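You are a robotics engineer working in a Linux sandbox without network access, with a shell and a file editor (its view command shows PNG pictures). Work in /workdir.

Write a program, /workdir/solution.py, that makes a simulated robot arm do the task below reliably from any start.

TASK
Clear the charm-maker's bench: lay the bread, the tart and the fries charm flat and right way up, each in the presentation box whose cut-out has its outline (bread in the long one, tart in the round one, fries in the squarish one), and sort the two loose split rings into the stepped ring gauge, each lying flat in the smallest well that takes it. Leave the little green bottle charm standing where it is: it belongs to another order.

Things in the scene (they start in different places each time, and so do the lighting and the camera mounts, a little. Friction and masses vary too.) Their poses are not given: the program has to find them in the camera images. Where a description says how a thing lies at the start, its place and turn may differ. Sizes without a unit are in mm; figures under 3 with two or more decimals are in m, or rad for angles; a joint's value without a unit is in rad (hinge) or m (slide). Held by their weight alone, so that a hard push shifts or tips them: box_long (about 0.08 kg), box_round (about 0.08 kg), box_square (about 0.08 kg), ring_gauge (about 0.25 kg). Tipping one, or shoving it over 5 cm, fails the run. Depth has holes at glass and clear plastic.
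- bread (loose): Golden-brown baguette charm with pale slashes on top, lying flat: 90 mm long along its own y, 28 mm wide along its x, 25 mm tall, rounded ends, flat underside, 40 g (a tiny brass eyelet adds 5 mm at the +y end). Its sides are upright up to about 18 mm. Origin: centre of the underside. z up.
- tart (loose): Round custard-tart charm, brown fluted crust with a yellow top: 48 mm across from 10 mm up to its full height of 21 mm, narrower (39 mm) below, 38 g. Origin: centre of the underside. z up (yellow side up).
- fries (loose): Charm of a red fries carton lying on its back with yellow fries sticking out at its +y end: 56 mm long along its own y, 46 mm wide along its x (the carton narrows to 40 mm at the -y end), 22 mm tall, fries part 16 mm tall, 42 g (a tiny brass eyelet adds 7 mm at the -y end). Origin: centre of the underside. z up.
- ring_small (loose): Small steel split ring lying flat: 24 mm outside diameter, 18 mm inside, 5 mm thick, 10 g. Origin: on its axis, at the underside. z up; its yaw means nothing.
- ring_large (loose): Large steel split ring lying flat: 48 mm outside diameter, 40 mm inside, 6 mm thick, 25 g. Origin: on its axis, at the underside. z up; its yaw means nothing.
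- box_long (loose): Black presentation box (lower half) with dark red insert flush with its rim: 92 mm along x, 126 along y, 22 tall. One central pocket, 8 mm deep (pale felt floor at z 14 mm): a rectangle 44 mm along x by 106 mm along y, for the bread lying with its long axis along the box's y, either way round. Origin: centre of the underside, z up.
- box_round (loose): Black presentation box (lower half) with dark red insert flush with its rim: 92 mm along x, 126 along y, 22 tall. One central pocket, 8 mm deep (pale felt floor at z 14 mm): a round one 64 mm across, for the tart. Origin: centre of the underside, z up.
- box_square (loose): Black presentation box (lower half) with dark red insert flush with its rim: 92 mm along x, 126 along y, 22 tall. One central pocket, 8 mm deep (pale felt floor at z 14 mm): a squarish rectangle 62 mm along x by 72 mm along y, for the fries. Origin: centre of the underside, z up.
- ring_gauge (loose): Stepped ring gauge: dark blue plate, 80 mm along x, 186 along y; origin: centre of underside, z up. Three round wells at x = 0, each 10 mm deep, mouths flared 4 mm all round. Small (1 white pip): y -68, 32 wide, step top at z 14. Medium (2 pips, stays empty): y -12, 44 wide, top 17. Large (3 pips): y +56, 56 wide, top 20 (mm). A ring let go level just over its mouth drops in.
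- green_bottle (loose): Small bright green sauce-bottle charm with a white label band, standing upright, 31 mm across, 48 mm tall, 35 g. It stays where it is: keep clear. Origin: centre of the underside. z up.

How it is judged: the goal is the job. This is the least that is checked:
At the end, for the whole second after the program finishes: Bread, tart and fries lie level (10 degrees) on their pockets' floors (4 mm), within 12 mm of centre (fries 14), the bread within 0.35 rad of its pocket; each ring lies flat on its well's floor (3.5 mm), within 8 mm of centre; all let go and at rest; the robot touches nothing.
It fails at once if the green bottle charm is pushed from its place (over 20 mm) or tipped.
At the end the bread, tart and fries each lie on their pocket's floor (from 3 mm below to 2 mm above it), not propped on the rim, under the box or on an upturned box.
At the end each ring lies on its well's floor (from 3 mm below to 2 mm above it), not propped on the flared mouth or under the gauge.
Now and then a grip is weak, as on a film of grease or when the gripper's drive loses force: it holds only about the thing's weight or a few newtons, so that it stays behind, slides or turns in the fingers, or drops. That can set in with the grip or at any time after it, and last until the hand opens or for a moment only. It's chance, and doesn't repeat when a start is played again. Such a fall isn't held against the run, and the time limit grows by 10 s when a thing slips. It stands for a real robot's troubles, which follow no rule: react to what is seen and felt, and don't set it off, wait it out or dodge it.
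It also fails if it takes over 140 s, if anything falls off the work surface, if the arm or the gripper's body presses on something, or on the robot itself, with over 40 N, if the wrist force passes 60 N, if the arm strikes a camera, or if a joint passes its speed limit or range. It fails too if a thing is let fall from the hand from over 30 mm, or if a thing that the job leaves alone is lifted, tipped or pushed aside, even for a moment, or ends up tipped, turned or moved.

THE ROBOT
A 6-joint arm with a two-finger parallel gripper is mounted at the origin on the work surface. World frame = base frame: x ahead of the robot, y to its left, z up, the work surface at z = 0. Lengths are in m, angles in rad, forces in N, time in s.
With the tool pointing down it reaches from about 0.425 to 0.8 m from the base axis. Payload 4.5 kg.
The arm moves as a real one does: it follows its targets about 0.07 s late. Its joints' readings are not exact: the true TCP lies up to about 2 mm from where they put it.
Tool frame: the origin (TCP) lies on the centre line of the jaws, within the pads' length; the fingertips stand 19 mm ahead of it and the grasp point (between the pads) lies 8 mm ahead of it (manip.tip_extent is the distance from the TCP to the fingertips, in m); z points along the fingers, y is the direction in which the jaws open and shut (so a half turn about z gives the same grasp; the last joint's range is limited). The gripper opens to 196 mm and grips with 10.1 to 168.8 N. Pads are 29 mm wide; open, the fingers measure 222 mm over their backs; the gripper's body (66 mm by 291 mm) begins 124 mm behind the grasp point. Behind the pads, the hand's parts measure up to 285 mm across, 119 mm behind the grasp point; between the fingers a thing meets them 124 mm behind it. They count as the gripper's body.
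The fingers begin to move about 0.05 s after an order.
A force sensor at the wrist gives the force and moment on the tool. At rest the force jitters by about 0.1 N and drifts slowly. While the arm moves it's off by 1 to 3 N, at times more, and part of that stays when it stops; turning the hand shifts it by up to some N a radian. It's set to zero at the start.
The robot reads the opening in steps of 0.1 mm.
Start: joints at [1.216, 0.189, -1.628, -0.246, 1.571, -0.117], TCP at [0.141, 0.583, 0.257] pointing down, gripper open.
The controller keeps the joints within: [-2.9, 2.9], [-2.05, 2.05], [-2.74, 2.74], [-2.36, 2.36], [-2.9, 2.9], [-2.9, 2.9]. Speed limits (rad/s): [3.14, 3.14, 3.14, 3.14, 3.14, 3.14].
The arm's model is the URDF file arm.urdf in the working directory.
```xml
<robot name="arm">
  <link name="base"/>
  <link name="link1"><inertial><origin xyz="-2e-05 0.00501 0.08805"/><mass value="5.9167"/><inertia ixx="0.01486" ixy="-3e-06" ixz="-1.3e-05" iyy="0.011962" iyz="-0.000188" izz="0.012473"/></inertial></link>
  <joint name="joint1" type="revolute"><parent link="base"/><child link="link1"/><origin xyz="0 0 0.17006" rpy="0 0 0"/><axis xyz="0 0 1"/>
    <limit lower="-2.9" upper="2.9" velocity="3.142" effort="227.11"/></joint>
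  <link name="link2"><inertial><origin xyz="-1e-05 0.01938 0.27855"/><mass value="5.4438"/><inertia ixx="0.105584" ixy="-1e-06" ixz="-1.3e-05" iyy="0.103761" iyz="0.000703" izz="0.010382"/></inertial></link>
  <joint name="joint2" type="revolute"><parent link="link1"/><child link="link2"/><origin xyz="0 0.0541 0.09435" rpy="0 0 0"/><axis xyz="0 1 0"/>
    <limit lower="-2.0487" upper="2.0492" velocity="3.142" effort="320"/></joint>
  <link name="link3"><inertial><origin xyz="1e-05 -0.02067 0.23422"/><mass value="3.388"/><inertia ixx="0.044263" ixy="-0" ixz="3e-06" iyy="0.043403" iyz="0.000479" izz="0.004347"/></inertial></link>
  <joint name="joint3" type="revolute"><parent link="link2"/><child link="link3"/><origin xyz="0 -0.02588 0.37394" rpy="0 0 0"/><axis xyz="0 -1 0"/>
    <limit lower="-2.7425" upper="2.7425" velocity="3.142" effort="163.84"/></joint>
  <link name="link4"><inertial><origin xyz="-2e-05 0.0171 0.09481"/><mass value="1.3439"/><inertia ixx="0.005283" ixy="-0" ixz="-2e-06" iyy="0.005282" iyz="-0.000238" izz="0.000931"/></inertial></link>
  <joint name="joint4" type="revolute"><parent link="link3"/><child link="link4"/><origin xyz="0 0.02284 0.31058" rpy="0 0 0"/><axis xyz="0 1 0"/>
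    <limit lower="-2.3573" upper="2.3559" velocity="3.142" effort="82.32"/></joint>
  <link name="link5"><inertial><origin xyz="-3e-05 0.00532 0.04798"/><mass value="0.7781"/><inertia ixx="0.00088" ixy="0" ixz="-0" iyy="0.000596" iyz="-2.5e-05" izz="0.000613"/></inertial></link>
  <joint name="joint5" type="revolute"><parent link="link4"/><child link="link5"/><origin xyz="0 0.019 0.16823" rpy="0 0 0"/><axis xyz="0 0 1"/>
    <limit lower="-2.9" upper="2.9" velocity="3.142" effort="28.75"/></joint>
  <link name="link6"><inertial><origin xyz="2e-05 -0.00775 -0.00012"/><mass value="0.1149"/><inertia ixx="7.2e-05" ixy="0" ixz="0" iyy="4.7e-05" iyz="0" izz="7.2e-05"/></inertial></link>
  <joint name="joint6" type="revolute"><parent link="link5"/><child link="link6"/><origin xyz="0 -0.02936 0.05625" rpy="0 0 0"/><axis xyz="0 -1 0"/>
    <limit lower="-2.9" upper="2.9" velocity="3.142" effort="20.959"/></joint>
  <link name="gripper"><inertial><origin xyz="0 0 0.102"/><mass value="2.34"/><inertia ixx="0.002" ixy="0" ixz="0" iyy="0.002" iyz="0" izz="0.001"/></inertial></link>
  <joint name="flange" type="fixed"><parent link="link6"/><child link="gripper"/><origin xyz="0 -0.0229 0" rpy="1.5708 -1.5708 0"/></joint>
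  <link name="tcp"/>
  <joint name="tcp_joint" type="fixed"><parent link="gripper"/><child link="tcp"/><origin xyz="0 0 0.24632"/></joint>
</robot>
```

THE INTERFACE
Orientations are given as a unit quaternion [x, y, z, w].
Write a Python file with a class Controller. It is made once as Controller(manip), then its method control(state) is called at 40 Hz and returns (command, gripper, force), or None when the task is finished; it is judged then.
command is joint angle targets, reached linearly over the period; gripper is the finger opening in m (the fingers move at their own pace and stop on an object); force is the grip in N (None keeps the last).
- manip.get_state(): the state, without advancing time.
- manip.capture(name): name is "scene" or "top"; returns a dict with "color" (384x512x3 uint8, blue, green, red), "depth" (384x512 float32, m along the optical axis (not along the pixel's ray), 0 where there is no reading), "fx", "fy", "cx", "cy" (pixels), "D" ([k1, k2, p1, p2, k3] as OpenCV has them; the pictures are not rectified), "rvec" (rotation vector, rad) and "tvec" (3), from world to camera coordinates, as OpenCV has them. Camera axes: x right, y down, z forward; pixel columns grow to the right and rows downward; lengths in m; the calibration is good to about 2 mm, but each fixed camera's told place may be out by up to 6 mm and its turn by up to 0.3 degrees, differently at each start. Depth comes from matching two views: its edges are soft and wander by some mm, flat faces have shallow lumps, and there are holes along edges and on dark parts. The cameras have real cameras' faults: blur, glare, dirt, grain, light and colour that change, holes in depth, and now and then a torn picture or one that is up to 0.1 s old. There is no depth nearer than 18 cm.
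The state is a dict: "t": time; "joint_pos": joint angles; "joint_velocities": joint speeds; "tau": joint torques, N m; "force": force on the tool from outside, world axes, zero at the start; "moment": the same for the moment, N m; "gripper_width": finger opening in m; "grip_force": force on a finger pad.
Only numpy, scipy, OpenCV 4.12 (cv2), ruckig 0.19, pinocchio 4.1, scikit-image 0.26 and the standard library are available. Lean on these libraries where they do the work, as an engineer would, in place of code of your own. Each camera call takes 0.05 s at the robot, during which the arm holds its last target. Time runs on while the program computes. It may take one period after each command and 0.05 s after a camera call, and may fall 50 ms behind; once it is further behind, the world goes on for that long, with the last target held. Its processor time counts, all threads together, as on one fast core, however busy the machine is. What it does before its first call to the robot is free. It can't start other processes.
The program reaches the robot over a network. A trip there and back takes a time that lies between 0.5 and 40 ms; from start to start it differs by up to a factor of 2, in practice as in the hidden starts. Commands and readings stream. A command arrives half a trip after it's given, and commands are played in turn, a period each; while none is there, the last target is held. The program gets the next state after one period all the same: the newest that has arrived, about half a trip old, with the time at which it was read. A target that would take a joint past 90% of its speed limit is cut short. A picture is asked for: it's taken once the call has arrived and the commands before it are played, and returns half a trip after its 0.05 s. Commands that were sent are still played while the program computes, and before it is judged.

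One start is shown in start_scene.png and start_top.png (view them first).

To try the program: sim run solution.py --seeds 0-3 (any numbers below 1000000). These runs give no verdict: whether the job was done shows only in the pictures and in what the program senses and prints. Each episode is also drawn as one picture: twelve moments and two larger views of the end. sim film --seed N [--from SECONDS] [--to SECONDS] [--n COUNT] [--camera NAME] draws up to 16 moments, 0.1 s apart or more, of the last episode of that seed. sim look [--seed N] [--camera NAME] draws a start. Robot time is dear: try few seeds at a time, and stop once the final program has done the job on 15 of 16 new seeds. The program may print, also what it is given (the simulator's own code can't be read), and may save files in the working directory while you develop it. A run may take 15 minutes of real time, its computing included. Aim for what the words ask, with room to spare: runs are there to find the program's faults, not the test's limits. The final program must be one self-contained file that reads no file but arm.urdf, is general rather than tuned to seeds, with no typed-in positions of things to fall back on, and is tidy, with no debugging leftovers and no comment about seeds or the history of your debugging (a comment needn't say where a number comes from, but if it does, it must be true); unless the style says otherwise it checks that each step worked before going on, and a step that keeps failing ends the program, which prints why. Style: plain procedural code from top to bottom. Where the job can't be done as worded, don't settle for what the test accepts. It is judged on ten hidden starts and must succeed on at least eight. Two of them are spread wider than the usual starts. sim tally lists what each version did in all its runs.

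View /workdir/start_scene.png

View /workdir/start_top.png

```bash
cd /workdir; ls -la; cat arm.urdf | head -80; sim --help; sim run --help; nproc; python3 -V
```

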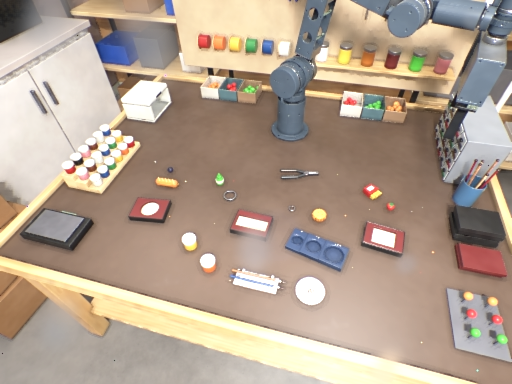

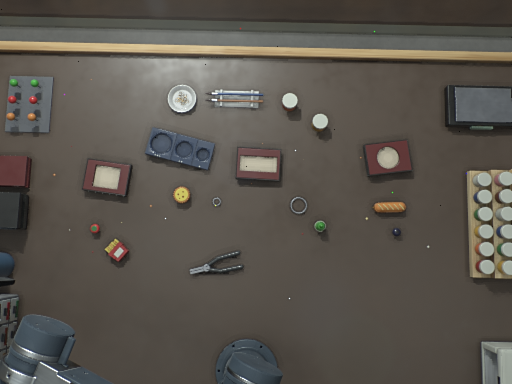

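```text
total 452
drwxr-xr-x  3 agent agent   4096 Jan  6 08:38 .
drwxr-xr-x 23 root  root    4096 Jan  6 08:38 ..
-rw-r--r--  1 agent agent   3059 Jan  1  1970 arm.urdf
drwxr-xr-x  2 agent agent   4096 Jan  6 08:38 pics
-rw-r--r--  1 agent agent 253527 Jan  1  1970 start_scene.png
-rw-r--r--  1 agent agent 192392 Jan  1  1970 start_top.png
<robot name="arm">
  <link name="base"/>
  <link name="link1"><inertial><origin xyz="-2e-05 0.00501 0.08805"/><mass value="5.9167"/><inertia ixx="0.01486" ixy="-3e-06" ixz="-1.3e-05" iyy="0.011962" iyz="-0.000188" izz="0.012473"/></inertial></link>
  <joint name="joint1" type="revolute"><parent link="base"/><child link="link1"/><origin xyz="0 0 0.17006" rpy="0 0 0"/><axis xyz="0 0 1"/>
    <limit lower="-2.9" upper="2.9" velocity="3.142" effort="227.11"/></joint>
  <link name="link2"><inertial><origin xyz="-1e-05 0.01938 0.27855"/><mass value="5.4438"/><inertia ixx="0.105584" ixy="-1e-06" ixz="-1.3e-05" iyy="0.103761" iyz="0.000703" izz="0.010382"/></inertial></link>
  <joint name="joint2" type="revolute"><parent link="link1"/><child link="link2"/><origin xyz="0 0.0541 0.09435" rpy="0 0 0"/><axis xyz="0 1 0"/>
    <limit lower="-2.0487" upper="2.0492" velocity="3.142" effort="320"/></joint>
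  <link name="link3"><inertial><origin xyz="1e-05 -0.02067 0.23422"/><mass value="3.388"/><inertia ixx="0.044263" ixy="-0" ixz="3e-06" iyy="0.043403" iyz="0.000479" izz="0.004347"/></inertial></link>
  <joint name="joint3" type="revolute"><parent link="link2"/><child link="link3"/><origin xyz="0 -0.02588 0.37394" rpy="0 0 0"/><axis xyz="0 -1 0"/>
    <limit lower="-2.7425" upper="2.7425" velocity="3.142" effort="163.84"/></joint>
  <link name="link4"><inertial><origin xyz="-2e-05 0.0171 0.09481"/><mass value="1.3439"/><inertia ixx="0.005283" ixy="-0" ixz="-2e-06" iyy="0.005282" iyz="-0.000238" izz="0.000931"/></inertial></link>
  <joint name="joint4" type="revolute"><parent link="link3"/><child link="link4"/><origin xyz="0 0.02284 0.31058" rpy="0 0 0"/><axis xyz="0 1 0"/>
    <limit lower="-2.3573" upper="2.3559" velocity="3.142" effort="82.32"/></joint>
  <link name="link5"><inertial><origin xyz="-3e-05 0.00532 0.04798"/><mass value="0.7781"/><inertia ixx="0.00088" ixy="0" ixz="-0" iyy="0.000596" iyz="-2.5e-05" izz="0.000613"/></inertial></link>
  <joint name="joint5" type="revolute"><parent link="link4"/><child link="link5"/><origin xyz="0 0.019 0.16823" rpy="0 0 0"/><axis xyz="0 0 1"/>
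    <limit lower="-2.9" upper="2.9" velocity="3.142" effort="28.75"/></joint>
  <link name="link6"><inertial><origin xyz="2e-05 -0.00775 -0.00012"/><mass value="0.1149"/><inertia ixx="7.2e-05" ixy="0" ixz="0" iyy="4.7e-05" iyz="0" izz="7.2e-05"/></inertial></link>
  <joint name="joint6" type="revolute"><parent link="link5"/><child link="link6"/><origin xyz="0 -0.02936 0.05625" rpy="0 0 0"/><axis xyz="0 -1 0"/>
    <limit lower="-2.9" upper="2.9" velocity="3.142" effort="20.959"/></joint>
  <link name="gripper"><inertial><origin xyz="0 0 0.102"/><mass value="2.34"/><inertia ixx="0.002" ixy="0" ixz="0" iyy="0.002" iyz="0" izz="0.001"/></inertial></link>
  <joint name="flange" type="fixed"><parent link="link6"/><child link="gripper"/><origin xyz="0 -0.0229 0" rpy="1.5708 -1.5708 0"/></joint>
  <link name="tcp"/>
  <joint name="tcp_joint" type="fixed"><parent link="gripper"/><child link="tcp"/><origin xyz="0 0 0.24632"/></joint>
</robot>usage: sim [-h] {run,look,film,tally} ...

positional arguments:
  {run,look,film,tally}

options:
  -h, --help            show this help message and exit
usage: sim run [-h] [--seeds SEEDS] [--film] program

positional arguments:
  program

options:
  -h, --help     show this help message and exit
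  --seeds SEEDS
  --film
4
Python 3.13.15
```

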